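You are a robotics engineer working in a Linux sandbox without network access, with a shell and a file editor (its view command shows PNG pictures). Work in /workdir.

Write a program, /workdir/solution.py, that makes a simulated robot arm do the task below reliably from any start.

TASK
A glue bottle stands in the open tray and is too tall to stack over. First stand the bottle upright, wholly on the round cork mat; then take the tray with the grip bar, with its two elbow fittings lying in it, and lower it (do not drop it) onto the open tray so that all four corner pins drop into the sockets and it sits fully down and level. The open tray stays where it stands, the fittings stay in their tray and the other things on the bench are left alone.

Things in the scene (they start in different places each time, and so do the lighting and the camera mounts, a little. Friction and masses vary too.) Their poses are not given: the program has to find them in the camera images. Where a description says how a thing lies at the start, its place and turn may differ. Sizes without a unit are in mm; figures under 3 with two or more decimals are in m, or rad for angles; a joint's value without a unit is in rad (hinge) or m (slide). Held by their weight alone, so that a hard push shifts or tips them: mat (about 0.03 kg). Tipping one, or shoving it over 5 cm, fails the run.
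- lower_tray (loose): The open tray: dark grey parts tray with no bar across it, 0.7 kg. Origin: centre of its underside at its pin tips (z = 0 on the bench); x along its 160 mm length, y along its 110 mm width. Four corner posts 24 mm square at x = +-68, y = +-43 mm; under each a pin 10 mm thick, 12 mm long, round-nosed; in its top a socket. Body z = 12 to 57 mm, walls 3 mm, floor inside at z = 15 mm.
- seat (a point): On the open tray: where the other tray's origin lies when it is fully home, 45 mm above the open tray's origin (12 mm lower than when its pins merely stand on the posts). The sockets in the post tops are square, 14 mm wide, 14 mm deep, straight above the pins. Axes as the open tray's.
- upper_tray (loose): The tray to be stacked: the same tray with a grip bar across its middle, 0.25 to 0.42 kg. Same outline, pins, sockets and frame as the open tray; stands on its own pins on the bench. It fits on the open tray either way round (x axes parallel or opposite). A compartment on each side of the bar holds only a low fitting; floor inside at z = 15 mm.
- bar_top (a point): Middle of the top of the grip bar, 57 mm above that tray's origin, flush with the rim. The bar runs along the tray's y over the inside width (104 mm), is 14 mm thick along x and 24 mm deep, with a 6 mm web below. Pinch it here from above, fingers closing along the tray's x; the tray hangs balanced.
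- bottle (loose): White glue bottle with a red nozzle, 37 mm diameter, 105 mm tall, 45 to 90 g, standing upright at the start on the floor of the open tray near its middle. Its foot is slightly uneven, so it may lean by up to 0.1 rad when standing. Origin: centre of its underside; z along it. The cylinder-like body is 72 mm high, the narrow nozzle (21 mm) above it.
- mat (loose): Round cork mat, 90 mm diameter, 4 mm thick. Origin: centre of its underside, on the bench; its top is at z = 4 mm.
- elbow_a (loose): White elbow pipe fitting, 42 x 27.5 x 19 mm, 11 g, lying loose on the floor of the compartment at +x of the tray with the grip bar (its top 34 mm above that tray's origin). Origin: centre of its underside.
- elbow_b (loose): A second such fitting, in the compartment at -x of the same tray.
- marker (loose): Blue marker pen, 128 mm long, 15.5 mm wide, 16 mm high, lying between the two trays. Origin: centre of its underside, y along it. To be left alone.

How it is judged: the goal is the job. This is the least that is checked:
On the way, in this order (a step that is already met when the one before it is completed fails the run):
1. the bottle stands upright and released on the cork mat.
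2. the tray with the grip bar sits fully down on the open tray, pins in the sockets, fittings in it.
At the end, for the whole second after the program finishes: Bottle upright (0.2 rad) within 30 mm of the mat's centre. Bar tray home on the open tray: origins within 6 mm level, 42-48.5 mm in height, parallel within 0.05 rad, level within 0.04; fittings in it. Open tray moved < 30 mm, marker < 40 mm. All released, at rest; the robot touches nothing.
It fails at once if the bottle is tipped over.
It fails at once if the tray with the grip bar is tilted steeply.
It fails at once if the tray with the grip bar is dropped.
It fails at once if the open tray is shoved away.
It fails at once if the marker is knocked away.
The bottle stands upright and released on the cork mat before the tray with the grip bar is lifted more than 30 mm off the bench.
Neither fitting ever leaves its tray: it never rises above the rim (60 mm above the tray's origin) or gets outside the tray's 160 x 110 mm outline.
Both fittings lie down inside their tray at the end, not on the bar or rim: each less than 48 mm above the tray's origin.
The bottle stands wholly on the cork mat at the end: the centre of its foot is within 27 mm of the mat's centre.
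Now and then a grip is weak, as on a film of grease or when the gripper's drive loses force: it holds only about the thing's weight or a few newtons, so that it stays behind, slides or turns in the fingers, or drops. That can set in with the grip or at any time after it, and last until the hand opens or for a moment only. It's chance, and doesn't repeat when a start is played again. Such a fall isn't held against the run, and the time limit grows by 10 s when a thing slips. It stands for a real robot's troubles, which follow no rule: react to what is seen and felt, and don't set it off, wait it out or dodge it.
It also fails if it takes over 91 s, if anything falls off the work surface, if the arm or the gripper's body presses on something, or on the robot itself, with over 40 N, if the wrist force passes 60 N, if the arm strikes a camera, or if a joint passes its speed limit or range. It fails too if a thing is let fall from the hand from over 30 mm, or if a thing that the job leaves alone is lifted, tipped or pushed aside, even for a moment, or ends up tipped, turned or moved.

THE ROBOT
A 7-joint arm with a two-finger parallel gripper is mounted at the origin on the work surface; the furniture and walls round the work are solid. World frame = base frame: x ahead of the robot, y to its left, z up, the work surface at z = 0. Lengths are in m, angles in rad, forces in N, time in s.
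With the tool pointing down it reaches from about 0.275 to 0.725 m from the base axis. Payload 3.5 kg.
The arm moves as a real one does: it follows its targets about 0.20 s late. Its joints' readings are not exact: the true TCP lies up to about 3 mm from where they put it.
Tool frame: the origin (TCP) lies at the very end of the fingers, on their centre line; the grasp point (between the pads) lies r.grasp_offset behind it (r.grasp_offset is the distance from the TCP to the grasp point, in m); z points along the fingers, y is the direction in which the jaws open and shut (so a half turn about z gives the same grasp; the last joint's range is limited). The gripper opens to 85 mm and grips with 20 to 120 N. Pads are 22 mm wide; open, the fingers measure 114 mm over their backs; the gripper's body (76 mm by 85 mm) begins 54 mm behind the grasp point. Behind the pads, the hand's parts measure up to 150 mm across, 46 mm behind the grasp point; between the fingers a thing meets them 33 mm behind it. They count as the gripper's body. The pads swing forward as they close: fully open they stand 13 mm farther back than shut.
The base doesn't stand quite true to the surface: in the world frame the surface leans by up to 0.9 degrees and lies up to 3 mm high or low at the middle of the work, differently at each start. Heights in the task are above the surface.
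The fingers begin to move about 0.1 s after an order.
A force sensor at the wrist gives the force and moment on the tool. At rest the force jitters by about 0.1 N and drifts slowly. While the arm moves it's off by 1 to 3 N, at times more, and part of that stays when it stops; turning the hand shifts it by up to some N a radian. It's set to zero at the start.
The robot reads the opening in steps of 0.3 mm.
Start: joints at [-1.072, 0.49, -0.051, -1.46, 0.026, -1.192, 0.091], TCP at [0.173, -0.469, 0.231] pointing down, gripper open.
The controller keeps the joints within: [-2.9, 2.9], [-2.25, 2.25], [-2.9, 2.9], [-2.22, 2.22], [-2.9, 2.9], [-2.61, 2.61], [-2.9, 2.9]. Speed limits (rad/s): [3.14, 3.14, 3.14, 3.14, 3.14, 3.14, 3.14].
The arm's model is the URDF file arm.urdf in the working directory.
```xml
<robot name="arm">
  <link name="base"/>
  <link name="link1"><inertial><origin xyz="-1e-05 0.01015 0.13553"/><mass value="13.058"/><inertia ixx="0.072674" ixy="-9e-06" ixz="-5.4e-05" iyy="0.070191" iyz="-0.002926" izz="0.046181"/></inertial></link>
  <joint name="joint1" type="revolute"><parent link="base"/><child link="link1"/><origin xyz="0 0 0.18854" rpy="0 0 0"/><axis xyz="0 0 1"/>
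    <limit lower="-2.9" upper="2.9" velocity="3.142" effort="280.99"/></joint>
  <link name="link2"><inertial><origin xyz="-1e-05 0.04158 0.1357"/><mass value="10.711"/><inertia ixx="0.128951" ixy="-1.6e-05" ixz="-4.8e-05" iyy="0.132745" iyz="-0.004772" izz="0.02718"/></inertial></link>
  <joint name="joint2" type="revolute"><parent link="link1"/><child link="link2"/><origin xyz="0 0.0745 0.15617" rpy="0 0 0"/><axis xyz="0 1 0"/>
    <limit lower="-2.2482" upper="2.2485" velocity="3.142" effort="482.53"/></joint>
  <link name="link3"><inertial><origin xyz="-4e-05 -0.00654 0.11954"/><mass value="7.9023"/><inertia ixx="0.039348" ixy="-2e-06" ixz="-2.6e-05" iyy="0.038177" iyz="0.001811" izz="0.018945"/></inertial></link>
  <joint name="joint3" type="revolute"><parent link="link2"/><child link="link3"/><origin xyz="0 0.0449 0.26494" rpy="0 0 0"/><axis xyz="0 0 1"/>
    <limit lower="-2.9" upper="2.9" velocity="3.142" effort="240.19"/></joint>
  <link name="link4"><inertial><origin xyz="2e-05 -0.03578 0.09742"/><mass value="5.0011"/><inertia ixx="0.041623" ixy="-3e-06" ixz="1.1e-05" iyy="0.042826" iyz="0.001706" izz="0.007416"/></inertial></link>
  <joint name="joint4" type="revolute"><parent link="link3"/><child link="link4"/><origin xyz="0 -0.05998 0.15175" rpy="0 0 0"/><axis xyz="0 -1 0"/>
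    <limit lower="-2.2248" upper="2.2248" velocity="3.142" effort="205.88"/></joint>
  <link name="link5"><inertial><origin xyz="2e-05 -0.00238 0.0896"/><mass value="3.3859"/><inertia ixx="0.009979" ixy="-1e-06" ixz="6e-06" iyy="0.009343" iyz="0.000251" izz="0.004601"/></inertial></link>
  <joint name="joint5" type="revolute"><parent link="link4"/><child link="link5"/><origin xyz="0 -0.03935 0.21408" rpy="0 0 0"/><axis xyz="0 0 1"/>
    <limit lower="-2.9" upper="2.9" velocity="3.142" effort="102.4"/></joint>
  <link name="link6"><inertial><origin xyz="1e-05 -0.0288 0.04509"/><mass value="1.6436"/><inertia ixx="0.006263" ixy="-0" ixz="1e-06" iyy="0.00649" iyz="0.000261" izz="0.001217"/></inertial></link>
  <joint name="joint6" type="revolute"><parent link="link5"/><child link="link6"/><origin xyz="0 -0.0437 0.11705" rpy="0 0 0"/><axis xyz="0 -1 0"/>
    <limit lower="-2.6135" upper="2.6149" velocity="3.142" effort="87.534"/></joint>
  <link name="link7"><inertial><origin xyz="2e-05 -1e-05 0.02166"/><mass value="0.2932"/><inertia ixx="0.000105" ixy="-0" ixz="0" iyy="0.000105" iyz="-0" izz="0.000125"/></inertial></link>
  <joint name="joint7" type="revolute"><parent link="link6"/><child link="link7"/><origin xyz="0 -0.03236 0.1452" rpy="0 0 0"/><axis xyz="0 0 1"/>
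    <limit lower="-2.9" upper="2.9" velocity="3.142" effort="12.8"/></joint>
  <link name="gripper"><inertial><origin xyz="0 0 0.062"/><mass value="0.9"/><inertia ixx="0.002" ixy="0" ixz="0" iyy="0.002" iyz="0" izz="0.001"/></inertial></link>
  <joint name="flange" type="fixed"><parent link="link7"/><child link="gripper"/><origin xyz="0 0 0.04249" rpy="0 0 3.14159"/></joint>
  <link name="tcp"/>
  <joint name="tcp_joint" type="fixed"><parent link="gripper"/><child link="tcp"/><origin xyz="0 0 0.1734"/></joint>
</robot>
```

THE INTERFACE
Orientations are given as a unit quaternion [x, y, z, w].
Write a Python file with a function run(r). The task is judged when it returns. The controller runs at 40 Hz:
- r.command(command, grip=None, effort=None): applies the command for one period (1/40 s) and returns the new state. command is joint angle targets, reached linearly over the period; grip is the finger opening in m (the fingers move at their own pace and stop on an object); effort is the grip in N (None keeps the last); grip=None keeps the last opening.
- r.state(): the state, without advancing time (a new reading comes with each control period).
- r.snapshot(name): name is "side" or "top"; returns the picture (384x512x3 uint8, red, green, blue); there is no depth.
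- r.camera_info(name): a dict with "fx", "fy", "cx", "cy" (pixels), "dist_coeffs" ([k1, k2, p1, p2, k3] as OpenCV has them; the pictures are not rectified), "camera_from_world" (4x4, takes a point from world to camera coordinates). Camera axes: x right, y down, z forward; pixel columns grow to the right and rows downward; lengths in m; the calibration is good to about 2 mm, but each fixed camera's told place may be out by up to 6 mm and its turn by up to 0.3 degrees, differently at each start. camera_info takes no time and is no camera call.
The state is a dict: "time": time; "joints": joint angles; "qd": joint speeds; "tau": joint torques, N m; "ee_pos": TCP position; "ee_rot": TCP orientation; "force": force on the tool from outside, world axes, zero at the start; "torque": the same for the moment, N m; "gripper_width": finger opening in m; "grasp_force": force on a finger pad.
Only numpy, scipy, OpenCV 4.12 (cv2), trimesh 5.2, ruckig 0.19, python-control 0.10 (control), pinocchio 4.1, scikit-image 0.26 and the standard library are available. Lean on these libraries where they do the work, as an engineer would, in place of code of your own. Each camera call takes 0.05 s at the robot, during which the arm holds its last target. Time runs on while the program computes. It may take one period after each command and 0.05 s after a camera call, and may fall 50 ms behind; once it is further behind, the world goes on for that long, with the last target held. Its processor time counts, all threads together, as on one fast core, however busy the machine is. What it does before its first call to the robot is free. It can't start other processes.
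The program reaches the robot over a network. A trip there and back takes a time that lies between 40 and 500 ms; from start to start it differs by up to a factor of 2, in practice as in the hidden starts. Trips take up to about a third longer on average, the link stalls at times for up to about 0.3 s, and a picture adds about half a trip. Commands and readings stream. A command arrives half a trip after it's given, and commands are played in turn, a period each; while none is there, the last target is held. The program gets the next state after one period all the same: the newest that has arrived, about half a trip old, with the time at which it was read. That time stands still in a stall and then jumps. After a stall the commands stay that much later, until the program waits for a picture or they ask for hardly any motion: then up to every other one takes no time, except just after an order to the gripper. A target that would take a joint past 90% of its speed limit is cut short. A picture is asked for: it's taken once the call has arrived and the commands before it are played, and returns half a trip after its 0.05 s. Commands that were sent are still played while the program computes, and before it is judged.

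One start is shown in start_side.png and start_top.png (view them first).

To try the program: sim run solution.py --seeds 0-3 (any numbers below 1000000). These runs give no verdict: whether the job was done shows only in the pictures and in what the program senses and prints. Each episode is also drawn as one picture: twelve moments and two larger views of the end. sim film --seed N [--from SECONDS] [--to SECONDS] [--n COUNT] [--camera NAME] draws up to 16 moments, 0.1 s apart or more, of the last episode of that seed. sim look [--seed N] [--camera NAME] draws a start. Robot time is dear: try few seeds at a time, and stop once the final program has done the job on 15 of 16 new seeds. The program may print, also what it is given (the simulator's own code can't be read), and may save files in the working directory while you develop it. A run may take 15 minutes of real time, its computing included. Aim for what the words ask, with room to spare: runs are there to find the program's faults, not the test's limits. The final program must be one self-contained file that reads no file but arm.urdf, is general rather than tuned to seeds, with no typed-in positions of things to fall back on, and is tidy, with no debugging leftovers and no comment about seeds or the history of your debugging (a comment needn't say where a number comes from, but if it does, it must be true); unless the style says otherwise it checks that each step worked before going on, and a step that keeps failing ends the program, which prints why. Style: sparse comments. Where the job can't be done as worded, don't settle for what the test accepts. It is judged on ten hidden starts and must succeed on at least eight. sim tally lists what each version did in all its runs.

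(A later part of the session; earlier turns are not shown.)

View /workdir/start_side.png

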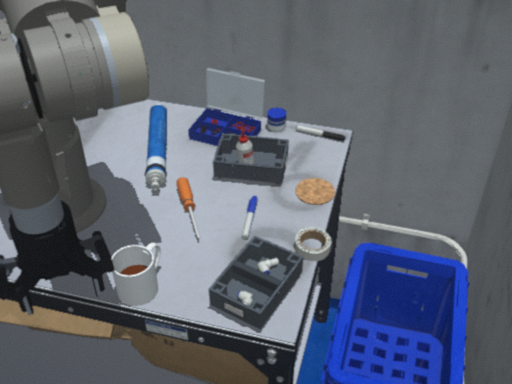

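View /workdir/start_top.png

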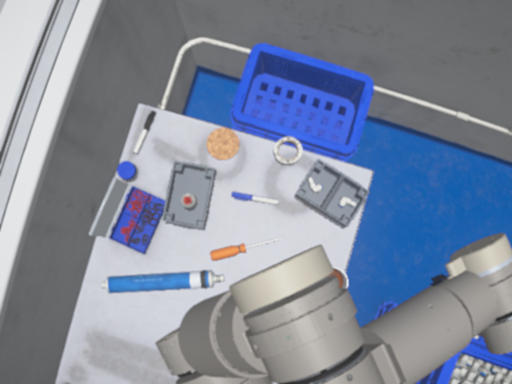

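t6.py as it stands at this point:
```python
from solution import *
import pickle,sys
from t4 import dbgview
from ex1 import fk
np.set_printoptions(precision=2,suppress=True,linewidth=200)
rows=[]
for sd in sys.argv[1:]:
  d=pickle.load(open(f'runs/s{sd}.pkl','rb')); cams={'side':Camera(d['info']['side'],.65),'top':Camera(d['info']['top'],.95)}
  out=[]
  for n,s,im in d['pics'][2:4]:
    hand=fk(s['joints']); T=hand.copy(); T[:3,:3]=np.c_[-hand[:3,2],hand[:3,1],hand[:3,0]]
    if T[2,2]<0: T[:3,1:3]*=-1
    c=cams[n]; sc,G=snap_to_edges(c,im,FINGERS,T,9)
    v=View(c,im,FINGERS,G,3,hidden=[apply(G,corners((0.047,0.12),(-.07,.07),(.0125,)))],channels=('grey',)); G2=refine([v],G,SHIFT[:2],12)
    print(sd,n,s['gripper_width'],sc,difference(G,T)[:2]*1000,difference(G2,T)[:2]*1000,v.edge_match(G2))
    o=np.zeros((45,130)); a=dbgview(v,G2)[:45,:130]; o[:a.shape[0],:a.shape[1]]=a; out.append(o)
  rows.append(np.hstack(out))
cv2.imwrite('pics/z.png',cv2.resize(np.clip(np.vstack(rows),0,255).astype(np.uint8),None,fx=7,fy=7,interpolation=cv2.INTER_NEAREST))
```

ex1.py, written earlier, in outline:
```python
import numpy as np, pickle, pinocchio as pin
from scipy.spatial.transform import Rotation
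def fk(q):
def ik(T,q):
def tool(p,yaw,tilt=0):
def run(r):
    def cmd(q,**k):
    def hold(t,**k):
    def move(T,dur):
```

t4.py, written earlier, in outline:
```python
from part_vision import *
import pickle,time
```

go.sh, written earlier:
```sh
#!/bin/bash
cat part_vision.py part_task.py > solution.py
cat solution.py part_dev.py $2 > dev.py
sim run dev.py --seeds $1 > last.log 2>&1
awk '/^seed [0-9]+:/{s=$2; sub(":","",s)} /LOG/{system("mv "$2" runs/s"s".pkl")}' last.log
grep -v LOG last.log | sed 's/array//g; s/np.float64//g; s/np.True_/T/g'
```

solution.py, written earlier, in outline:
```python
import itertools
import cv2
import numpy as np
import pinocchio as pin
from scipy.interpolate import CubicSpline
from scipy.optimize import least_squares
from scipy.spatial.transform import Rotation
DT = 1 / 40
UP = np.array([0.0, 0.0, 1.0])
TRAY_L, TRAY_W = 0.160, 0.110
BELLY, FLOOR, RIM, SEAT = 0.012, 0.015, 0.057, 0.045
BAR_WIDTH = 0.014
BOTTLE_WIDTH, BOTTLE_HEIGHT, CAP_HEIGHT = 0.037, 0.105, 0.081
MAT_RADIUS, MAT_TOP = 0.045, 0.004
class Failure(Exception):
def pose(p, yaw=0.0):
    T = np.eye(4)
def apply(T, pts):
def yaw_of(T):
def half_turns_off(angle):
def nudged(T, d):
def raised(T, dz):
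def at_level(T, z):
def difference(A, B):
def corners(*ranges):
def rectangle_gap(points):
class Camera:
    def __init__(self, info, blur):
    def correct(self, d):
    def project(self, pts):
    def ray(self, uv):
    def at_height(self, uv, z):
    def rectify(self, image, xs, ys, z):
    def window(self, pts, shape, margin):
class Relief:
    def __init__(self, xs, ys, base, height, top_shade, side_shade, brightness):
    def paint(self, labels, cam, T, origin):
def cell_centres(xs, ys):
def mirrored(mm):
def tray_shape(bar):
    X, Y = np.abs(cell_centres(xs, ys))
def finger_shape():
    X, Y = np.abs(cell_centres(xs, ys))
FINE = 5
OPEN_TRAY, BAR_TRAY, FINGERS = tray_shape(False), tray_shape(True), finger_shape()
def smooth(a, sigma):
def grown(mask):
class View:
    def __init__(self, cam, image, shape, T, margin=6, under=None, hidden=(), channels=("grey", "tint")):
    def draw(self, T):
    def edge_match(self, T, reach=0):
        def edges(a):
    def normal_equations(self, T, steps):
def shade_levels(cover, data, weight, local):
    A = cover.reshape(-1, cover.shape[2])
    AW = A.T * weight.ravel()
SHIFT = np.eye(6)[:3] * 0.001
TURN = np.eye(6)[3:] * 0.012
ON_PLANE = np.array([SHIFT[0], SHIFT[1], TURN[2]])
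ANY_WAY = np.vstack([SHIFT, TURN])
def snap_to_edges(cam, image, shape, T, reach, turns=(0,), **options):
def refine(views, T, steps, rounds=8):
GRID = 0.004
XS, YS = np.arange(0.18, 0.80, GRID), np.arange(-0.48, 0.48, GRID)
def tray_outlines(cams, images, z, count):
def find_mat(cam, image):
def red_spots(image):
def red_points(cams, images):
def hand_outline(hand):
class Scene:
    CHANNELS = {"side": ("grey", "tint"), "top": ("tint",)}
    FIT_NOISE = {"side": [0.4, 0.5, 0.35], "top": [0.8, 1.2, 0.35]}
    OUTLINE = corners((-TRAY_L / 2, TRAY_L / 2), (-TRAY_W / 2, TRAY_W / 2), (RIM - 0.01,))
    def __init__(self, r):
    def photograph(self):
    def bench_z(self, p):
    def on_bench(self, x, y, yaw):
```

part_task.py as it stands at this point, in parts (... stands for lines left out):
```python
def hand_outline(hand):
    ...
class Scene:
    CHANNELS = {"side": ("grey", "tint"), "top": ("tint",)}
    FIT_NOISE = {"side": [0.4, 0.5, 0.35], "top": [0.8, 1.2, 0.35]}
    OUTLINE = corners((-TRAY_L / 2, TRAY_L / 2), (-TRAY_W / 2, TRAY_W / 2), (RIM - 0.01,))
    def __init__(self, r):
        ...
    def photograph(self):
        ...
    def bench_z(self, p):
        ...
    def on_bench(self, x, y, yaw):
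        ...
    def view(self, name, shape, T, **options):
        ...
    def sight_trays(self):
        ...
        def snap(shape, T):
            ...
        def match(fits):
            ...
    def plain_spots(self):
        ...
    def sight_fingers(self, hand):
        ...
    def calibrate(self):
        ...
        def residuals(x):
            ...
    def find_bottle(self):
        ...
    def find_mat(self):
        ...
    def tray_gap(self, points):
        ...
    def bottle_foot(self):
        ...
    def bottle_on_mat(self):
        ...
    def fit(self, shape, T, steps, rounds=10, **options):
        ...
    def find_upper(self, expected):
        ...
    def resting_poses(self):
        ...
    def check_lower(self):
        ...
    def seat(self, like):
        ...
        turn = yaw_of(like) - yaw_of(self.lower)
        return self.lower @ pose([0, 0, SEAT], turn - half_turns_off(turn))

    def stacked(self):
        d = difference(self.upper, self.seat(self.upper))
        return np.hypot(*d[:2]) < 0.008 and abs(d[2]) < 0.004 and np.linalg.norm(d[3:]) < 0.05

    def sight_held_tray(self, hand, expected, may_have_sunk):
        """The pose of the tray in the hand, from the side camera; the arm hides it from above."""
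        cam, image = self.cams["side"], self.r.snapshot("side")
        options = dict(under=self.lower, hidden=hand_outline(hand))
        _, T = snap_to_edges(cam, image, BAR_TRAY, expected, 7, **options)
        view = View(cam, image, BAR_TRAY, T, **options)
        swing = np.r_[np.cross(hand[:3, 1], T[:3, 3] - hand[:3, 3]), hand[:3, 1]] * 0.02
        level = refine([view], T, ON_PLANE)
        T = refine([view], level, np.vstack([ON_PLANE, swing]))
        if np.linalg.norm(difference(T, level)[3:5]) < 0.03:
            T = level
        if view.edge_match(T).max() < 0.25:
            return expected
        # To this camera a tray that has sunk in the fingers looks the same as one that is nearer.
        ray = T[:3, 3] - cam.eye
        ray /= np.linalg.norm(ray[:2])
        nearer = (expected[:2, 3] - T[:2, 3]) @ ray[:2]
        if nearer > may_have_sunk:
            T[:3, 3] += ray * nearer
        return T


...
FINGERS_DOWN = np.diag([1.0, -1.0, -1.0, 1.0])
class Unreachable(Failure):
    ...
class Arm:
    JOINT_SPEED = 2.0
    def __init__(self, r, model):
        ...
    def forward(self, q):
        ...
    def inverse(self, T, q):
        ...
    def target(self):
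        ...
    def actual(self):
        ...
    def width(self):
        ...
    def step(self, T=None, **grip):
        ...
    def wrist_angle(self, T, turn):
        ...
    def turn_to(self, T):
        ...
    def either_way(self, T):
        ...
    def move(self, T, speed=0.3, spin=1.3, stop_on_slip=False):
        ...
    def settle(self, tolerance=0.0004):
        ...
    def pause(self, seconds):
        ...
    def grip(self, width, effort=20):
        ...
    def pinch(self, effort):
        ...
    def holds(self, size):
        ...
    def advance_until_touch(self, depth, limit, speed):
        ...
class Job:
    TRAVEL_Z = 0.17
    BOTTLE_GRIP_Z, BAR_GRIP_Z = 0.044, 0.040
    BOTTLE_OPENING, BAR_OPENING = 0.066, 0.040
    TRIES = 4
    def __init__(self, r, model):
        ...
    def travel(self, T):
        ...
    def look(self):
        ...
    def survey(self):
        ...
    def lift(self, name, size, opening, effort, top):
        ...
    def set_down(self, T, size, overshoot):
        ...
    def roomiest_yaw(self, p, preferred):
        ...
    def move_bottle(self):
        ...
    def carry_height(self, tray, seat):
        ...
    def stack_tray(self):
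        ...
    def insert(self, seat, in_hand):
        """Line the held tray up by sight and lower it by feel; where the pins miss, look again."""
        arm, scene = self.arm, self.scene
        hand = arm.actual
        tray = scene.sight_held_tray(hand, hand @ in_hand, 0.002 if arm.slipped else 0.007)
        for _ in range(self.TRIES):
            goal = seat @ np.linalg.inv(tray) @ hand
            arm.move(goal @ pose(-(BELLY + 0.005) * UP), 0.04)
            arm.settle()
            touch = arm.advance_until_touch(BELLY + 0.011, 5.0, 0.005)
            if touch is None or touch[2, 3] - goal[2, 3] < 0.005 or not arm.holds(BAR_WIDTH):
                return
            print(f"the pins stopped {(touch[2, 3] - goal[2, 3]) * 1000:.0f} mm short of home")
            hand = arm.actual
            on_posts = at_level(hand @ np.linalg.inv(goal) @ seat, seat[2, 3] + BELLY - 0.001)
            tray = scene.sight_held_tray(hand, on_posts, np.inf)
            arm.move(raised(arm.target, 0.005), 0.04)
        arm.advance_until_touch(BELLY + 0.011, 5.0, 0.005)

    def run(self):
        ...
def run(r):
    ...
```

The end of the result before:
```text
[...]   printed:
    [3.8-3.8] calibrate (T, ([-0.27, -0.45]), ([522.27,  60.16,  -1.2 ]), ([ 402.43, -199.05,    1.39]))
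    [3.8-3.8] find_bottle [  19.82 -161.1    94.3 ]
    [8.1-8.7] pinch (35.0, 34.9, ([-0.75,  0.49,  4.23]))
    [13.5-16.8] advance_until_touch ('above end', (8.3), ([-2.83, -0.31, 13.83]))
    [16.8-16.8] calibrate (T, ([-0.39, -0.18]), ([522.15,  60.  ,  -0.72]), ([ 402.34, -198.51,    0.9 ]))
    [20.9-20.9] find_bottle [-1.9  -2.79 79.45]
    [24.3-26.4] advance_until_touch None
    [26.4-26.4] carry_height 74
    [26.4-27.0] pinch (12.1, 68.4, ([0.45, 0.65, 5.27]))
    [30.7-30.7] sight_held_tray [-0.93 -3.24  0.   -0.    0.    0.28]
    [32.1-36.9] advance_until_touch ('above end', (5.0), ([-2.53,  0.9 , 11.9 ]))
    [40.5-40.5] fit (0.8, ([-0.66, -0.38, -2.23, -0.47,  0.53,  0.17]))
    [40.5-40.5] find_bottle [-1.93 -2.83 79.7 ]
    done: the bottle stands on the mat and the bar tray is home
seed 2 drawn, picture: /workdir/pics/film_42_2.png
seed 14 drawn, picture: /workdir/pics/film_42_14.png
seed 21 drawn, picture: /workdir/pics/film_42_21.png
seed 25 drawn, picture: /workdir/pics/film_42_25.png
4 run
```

```bash
cd /workdir; python3 t6.py 2 14 21 25 8 11 20 24
```

View /workdir/pics/z.png

```text
Traceback (most recent call last):
  File "/workdir/t6.py", line 8, in <module>
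    d=pickle.load(open(f'runs/s{sd}.pkl','rb')); cams={'side':Camera(d['info']['side'],.65),'top':Camera(d['info']['top'],.95)}
ModuleNotFoundError: No module named 'program'
```

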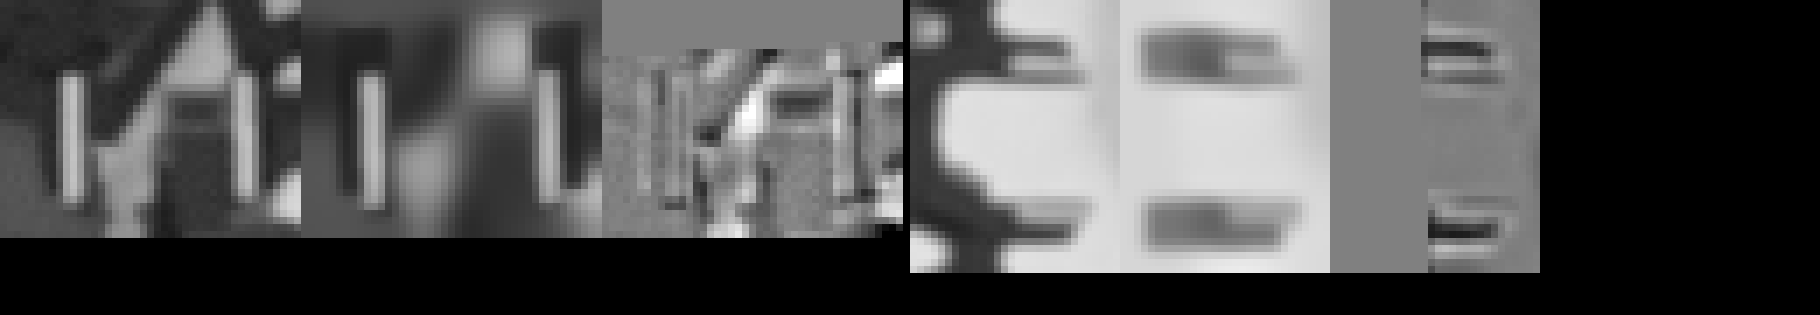

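```bash
cd /workdir; echo "from solution import *" > program.py; python3 t6.py 2 14 21 25 8 11 20 24
```

View /workdir/pics/z.png

```text
2 side 0.040068 0.46772844 [ 4.88 10.32] [ 4.01 10.25] [[0.56]]
2 top 0.040068 0.5205528 [7.34 4.52] [7.14 3.79] [[0.63]]
14 side 0.040068 0.47919333 [ 0.04 -2.95] [-0.54 -3.63] [[0.58]]
14 top 0.040068 0.4271553 [0.15 6.84] [-0.08  7.49] [[0.45]]
21 side 0.040068 0.65309024 [-4.32 -6.57] [-4.84 -4.2 ] [[0.72]]
21 top 0.040068 0.48922098 [6.97 7.26] [6.65 6.97] [[0.56]]
25 side 0.040068 0.49381304 [ 2.58 12.86] [ 2.6  12.05] [[0.54]]
25 top 0.040068 0.45392117 [-2.33 -0.05] [-3.26  0.37] [[0.59]]
8 side 0.040068 0.42740747 [ 1.81 -5.95] [ 2.33 -5.49] [[0.48]]
8 top 0.040068 0.4749486 [-0.06 -2.32] [ 0.5  -0.97] [[0.56]]
11 side 0.040068 0.645307 [1.96 6.26] [2.   6.68] [[0.73]]
11 top 0.040068 0.4263224 [-4.57 -0.02] [-5.97 -1.84] [[0.44]]
20 side 0.040068 0.44368082 [ 1.82 -6.74] [ 2.03 -5.88] [[0.48]]
20 top 0.040068 0.5722235 [-0.08 -4.64] [ 0.21 -4.64] [[0.77]]
24 side 0.040068 0.57783866 [-0.34 -6.59] [-0.72 -7.44] [[0.68]]
24 top 0.040068 0.49774823 [-2.34 11.5 ] [-3.27 10.88] [[0.61]]
```

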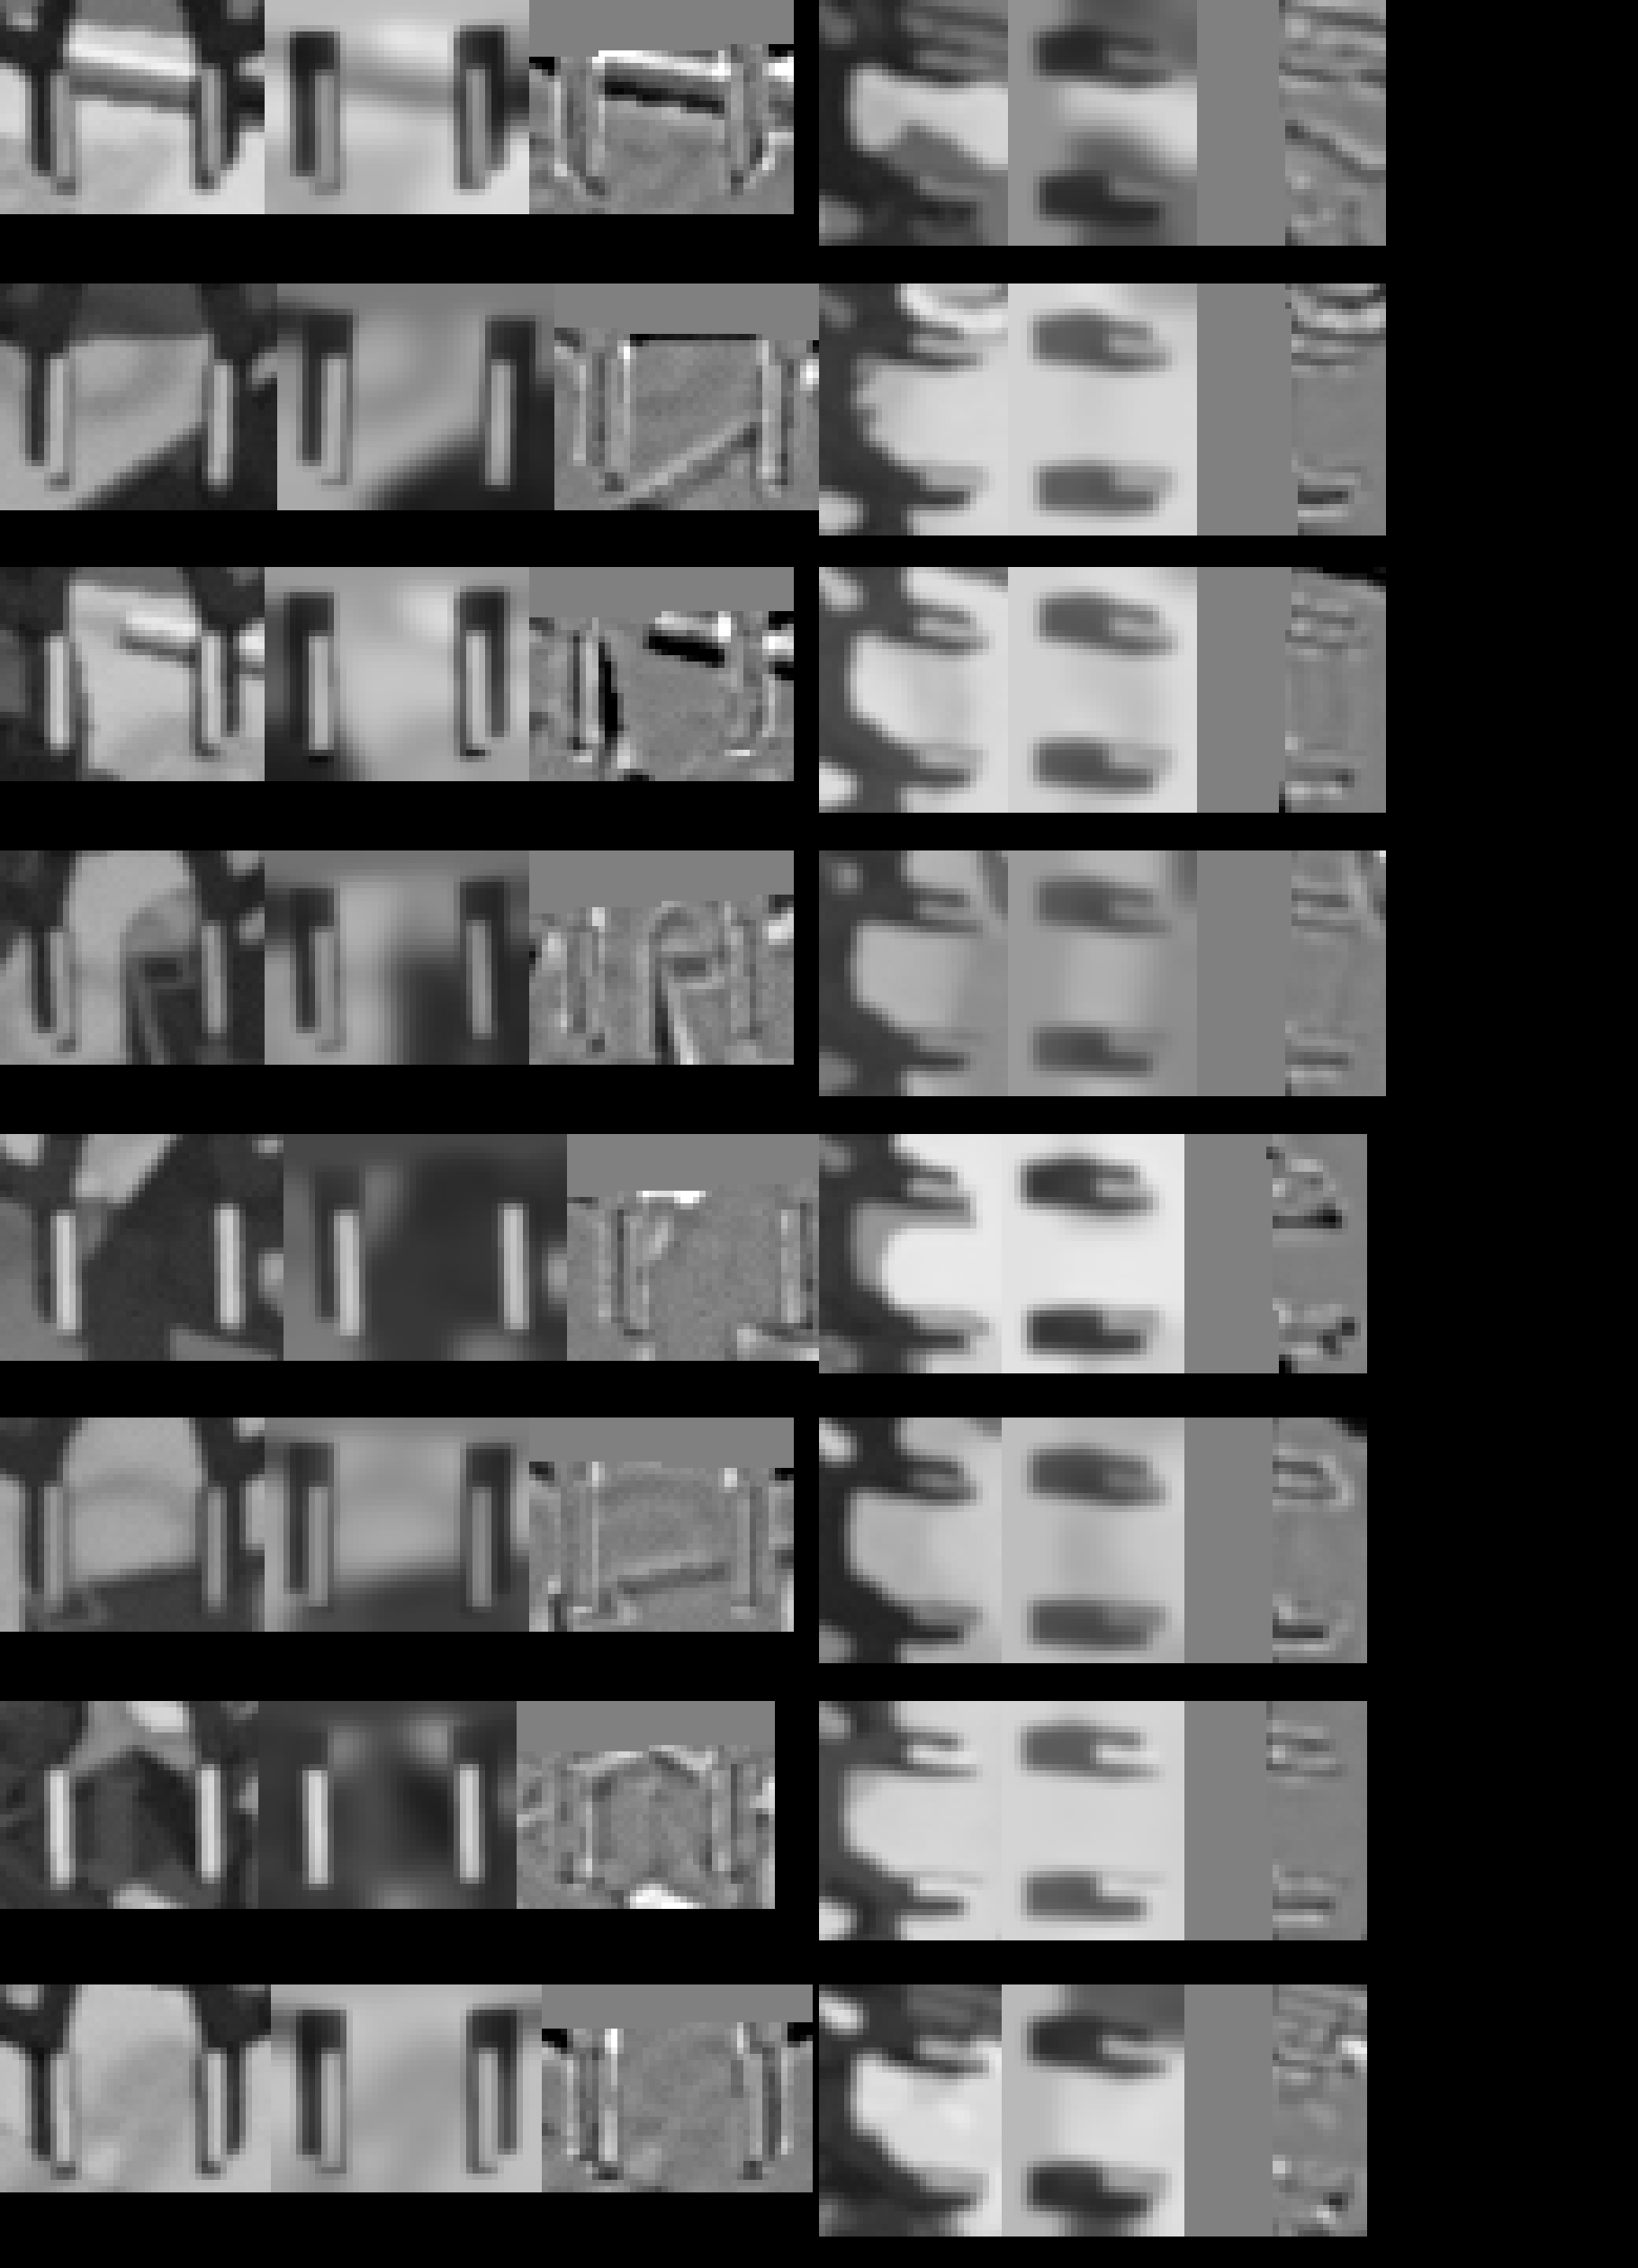

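```bash
cd /workdir; python3 - <<'E'
s=open('part_task.py').read()
def rep(a,b):
    global s
    assert s.count(a)==1,a
    s=s.replace(a,b)
rep("expected, may_have_sunk):","expected, may_have_sunk=False):")
rep("if nearer > may_have_sunk:","if may_have_sunk and nearer > 0.003:")
rep("hand @ in_hand, 0.002 if arm.slipped else 0.007)","hand @ in_hand, may_have_sunk=arm.slipped)")
rep("on_posts, np.inf)","on_posts)")
open('part_task.py','w').write(s)
E
cat > mkdrop.sh <<'E'
cat > inj.py <<F
WHAT, FRAC = "$1", $2
_lift=Job.lift; DROP={'armed':None,'done':False,'n':0}
def lift2(s,name,*a):
    ok=_lift(s,name,*a)
    if ok and name==WHAT and not DROP['done']:
        DROP['armed']=(s.arm.target[:2,3].copy(),(s.scene.lower[:2,3] if name=='tray' else s.scene.mat[:2]).copy())
    return ok
Job.lift=lift2
_cmd=Rec.command
def cmd2(s,q,**k):
    if DROP['armed'] is not None and not DROP['done']:
        a,b=DROP['armed']; f=np.linalg.norm(s.log[-1][1]['ee_pos'][:2]-a)/np.linalg.norm(b-a)
        if f>FRAC: DROP['done']=True; DROP['n']=16; k=dict(grip=s.log[-1][1]['gripper_width']+0.006); print('INJECTED DROP',s.t)
    elif DROP['n']:
        DROP['n']-=1
        if not DROP['n']: k=dict(grip=0.0)
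    return _cmd(s,q,**k)
Rec.command=cmd2
F
E
bash mkdrop.sh tray 0.25; ./go.sh 3,5 inj.py | cut -c1-200
```

```text
seed 3: ran (59.49 s, 4.94 s of it while the program computed)
  peaks (forces smoothed over 0.04 s; joint_speed as a share of its limit): {'wrist_N': 18.82, 'joint_speed': 0.53}
  printed:
    [3.8-3.8] calibrate (T, ([ 0.33, -0.02]), ([456.6 , 141.53,  -2.22]), ([ 440.53, -244.35,   -2.19]))
    [3.8-3.8] find_bottle [-99.46  96.53  88.85]
    [7.6-8.3] pinch (34.7, 34.7, ([-0.84, -0.62,  3.99]))
    [12.4-15.9] advance_until_touch ('above end', (8.0), ([-3.29,  0.12, 16.78]))
    [15.9-15.9] calibrate (T, ([ 0.53, -0.12]), ([456.78, 141.7 ,  -2.53]), ([ 440.71, -244.62,   -1.85]))
    [19.6-19.6] find_bottle [ 0.28 -0.76 78.92]
    [23.2-25.2] advance_until_touch None
    [25.2-25.2] carry_height 122
    [25.2-25.8] pinch (11.8, 68.4, ([-0.25, -0.43,  3.03]))
    INJECTED DROP 28.6667
    the grip on the tray gave way while carrying
    [33.7-33.7] fit (0.3, ([-3.5 , -8.97,  1.95, -2.3 , -2.28, -1.34]))
    [33.7-33.7] fit (0.58, ([  1.18,  -3.03, -43.51,  -0.64,  -0.41,  -0.1 ]))
    [33.7-33.7] fit (0.7, ([   4.85, -171.88,  -43.94,   -0.46,    1.11,  -16.51]))
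    [33.7-33.7] fit (0.21, ([ -64.02, -187.13,  -42.44,   -0.71,    1.24,  -13.03]))
    [33.7-33.7] fit (0.35, ([  -2.86, -172.16,    4.45,    0.9 ,   -1.52,  -18.  ]))
    [33.7-33.7] fit (-0.07, ([   5.6 , -281.99,    2.54,   -1.88,   -0.3 ,  -17.49]))
    [33.7-33.7] fit (0.29, ([-14.58, -41.69,   0.53,  -2.94,   0.01,  89.32]))
    [33.7-33.7] fit (0.71, ([   4.97, -171.98,  -43.74,   -0.5 ,    1.04,  -16.59]))
    [33.7-33.7] find_bottle [ 0.16 -0.99 79.08]
    [33.7-33.7] fit (0.75, ([  0.58,  -0.23, -45.  ,   0.  ,  -0.  ,  -0.04]))
    [40.7-42.8] advance_until_touch None
    [42.8-42.8] carry_height 122
    [42.8-43.4] pinch (12.1, 68.4, ([-0.3 , -0.1 ,  3.58]))
    [48.0-48.0] sight_held_tray [ 0.  0.  0. -0. -0. -0.]
    [49.4-53.7] advance_until_touch ('above end', (5.7), ([-1.27,  1.89, 11.52]))
    [57.4-57.4] fit (0.67, ([-1.66,  0.68, -2.55, -0.27, -0.4 ,  0.25]))
    [57.4-57.4] find_bottle [ 0.28 -0.76 78.92]
    done: the bottle stands on the mat and the bar tray is home
seed 5: ran (67.81 s, 4.78 s of it while the program computed)
  peaks (forces smoothed over 0.04 s; joint_speed as a share of its limit): {'wrist_N': 16.69, 'joint_speed': 0.57}
  printed:
    [4.0-4.0] calibrate (T, ([0.19, 1.  ]), ([ 411.41, -254.86,   -5.61]), ([424.71, 130.74,   1.17]))
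    [4.0-4.0] find_bottle [-161.78 -427.49   83.41]
    [8.3-9.1] pinch (35.0, 34.8, ([ 0.27, -0.46,  4.66]))
    [15.8-19.6] advance_until_touch ('above end', (4.7), ([-2.2 , -0.33, 14.66]))
    [19.6-19.6] calibrate (T, ([0.05, 0.78]), ([ 411.27, -255.45,   -4.89]), ([424.6 , 131.15,   0.39]))
    [23.8-23.8] find_bottle [-0.28 -1.09 80.38]
    [28.1-30.2] advance_until_touch None
    [30.2-30.2] carry_height 70
    [30.2-30.9] pinch (12.1, 68.3, ([ 0.09, -1.01,  3.83]))
    INJECTED DROP 33.45
    the grip on the tray gave way while carrying
    [38.4-38.4] fit (0.4, ([-2.26,  8.09, -4.69, -1.11,  3.9 ,  2.5 ]))
    [38.4-38.4] fit (0.79, ([  2.1 , 150.91, -43.82,   2.82,  -1.51,   6.24]))
    [38.4-38.4] fit (0.67, ([  0.97,   1.82, -46.67,  -0.93,  -0.7 ,   0.49]))
    [38.4-38.4] fit (0.02, ([ 92.42, 144.74, -38.96,   1.68,   1.02,   6.58]))
    [38.4-38.4] fit (0.22, ([ 0.48, 13.36, 18.98,  0.9 , -1.27,  1.66]))
    [38.4-38.4] fit (0.19, ([ -0.97, 145.7 ,   8.18,  -3.52,  -1.23,   8.87]))
    [38.4-38.4] fit (0.54, ([  1.97, 112.35,  -9.62,   1.1 ,  -1.49,   6.69]))
    [38.4-38.4] fit (0.78, ([  2.01, 152.08, -44.87,   2.88,  -1.48,   6.28]))
    [38.4-38.4] find_bottle [-0.28 -1.09 80.38]
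    [38.4-38.4] fit (0.82, ([  0.12,   0.2 , -45.  ,   0.  ,  -0.  ,  -0.03]))
    [45.5-47.7] advance_until_touch None
    [47.7-47.7] carry_height 70
    [47.7-48.5] pinch (13.4, 20.0, ([-0.3,  0.5,  0.8]))
    the grip on the tray gave way while lifting
    [49.1-49.7] advance_until_touch None
    [51.7-52.3] pinch (12.1, 68.3, ([-0.05,  0.11,  3.61]))
    [55.9-55.9] sight_held_tray [-1.64 -1.79 -0.02 -2.38  0.3   1.61]
    [57.4-62.6] advance_until_touch ('above end', (3.1), ([-0.44,  2.95,  6.79]))
    [65.5-65.5] fit (0.77, ([ 0.42, -1.85, -1.7 ,  0.14, -0.8 , -1.12]))
    [65.5-65.5] find_bottle [-0.28 -1.09 80.38]
    done: the bottle stands on the mat and the bar tray is home
seed 3 drawn, picture: /workdir/pics/film_44_3.png
seed 5 drawn, picture: /workdir/pics/film_44_5.png
2 run
```

```bash
cd /workdir; cat > rp.py <<'E'
from solution import *
import pickle
class R:
    def __init__(s,d): s.d=d; s.i=0
    def camera_info(s,n): return s.d['info'][n]
    def snapshot(s,n):
        p=s.d['pics'][s.i]; s.i+=1; assert p[0]==n; return p[2]
from ex1 import fk
def replay(sd):
    d=pickle.load(open(f'runs/s{sd}.pkl','rb')); r=R(d); sc=Scene(r); sc.photograph(); sc.sight_trays()
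    sc.sight_fingers(fk(d['pics'][2][1]['joints'])); sc.calibrate(); sc.find_mat(); sc.find_bottle()
    return d,r,sc
E
cat > t9.py <<'E'
from rp import *
from t4 import dbgview
import sys
np.set_printoptions(precision=2,suppress=True,linewidth=200)
out=[]
for sd in sys.argv[1:]:
    d,r,sc=replay(sd)
    for name,t0,t1,n,a,k,o in d['ev']:
        if name!='sight_held_tray': continue
        hand,exp=a[:2]; im=d['pics'][n-1][2]; cam=sc.cams['side']; op=dict(under=sc.lower,hidden=hand_outline(hand))
        s0,T=snap_to_edges(cam,im,BAR_TRAY,exp,7,**op); v=View(cam,im,BAR_TRAY,T,**op); T2=refine([v],T,ON_PLANE)
        r.i=n-1; T3=sc.sight_held_tray(hand,exp)
        f=lambda X:np.r_[difference(X,exp)[:3]*1e3,np.degrees(difference(X,exp)[3:])]
        print(sd,round(float(s0),2),f(T)[:2],f(T2),v.edge_match(T2),f(T3))
        o=np.zeros((105,330)); a=dbgview(v,T2)[:105,:330]; w=a.shape[1]*2//3; a[:,:w]=(np.clip(a[:,:w],0,255)/255)**.6*300; o[:a.shape[0],:a.shape[1]]=a; out.append(o)
if len(out)%2: out.append(out[0]*0)
cv2.imwrite('pics/z.png',cv2.resize(np.clip(np.vstack([np.hstack(out[i:i+2]) for i in range(0,len(out),2)]),0,255).astype(np.uint8),None,fx=3,fy=3,interpolation=cv2.INTER_NEAREST))
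E
python3 t9.py 3 5 2 14 21 25 8 11 20 24 1
```

View /workdir/pics/z.png

```text
3 0.31 [0. 0.] [-0.37  1.97  0.   -0.   -0.    0.65] [[0.24]] [ 0.  0.  0. -0. -0. -0.]
5 0.77 [-1.8   0.04] [-1.62  0.03  0.   -0.   -0.    0.69] [[0.77]] [-1.63 -1.62 -0.01 -2.23  0.28  1.57]
2 0.32 [-4.5  -6.91] [-4.32 -7.92 -0.    0.   -0.    0.2 ] [[0.38]] [-4.32 -7.92 -0.    0.   -0.    0.2 ]
2 0.3 [-0.19 -7.06] [-0.28 -7.23  0.    0.   -0.    0.25] [[0.36]] [-0.28 -7.23  0.    0.   -0.    0.25]
14 0.44 [ 0.12 -2.43] [ 0.38 -1.53  0.   -0.   -0.    0.31] [[0.44]] [ 0.38 -1.53  0.   -0.   -0.    0.31]
21 0.61 [-0.  0.] [0.84 1.19 0.   0.   0.   0.37] [[0.63]] [0.84 1.19 0.   0.   0.   0.37]
25 0.61 [-0.26 -3.58] [-0.84 -3.11  0.   -0.    0.    0.3 ] [[0.63]] [-0.84 -3.11  0.   -0.    0.    0.3 ]
8 0.51 [ 0.06 -2.49] [-1.44 -2.78 -0.    0.   -0.    0.53] [[0.57]] [-1.44 -2.78 -0.    0.   -0.    0.53]
11 0.44 [0.13 3.48] [-1.25  2.72 -0.   -0.    0.    0.56] [[0.45]] [-1.25  2.72 -0.   -0.    0.    0.56]
20 0.37 [ 0.   -2.76] [ 0.23 -2.25 -0.    0.   -0.    0.68] [[0.33]] [ 0.23 -2.25 -0.    0.   -0.    0.68]
24 0.56 [0. 0.] [ 0.44  1.44 -0.   -0.   -0.    0.14] [[0.6]] [ 0.44  1.44 -0.   -0.   -0.    0.14]
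1 0.67 [ 0.06 -2.6 ] [-0.   -3.33 -0.    0.   -0.    0.41] [[0.7]] [-0.   -3.33 -0.    0.   -0.    0.41]
```

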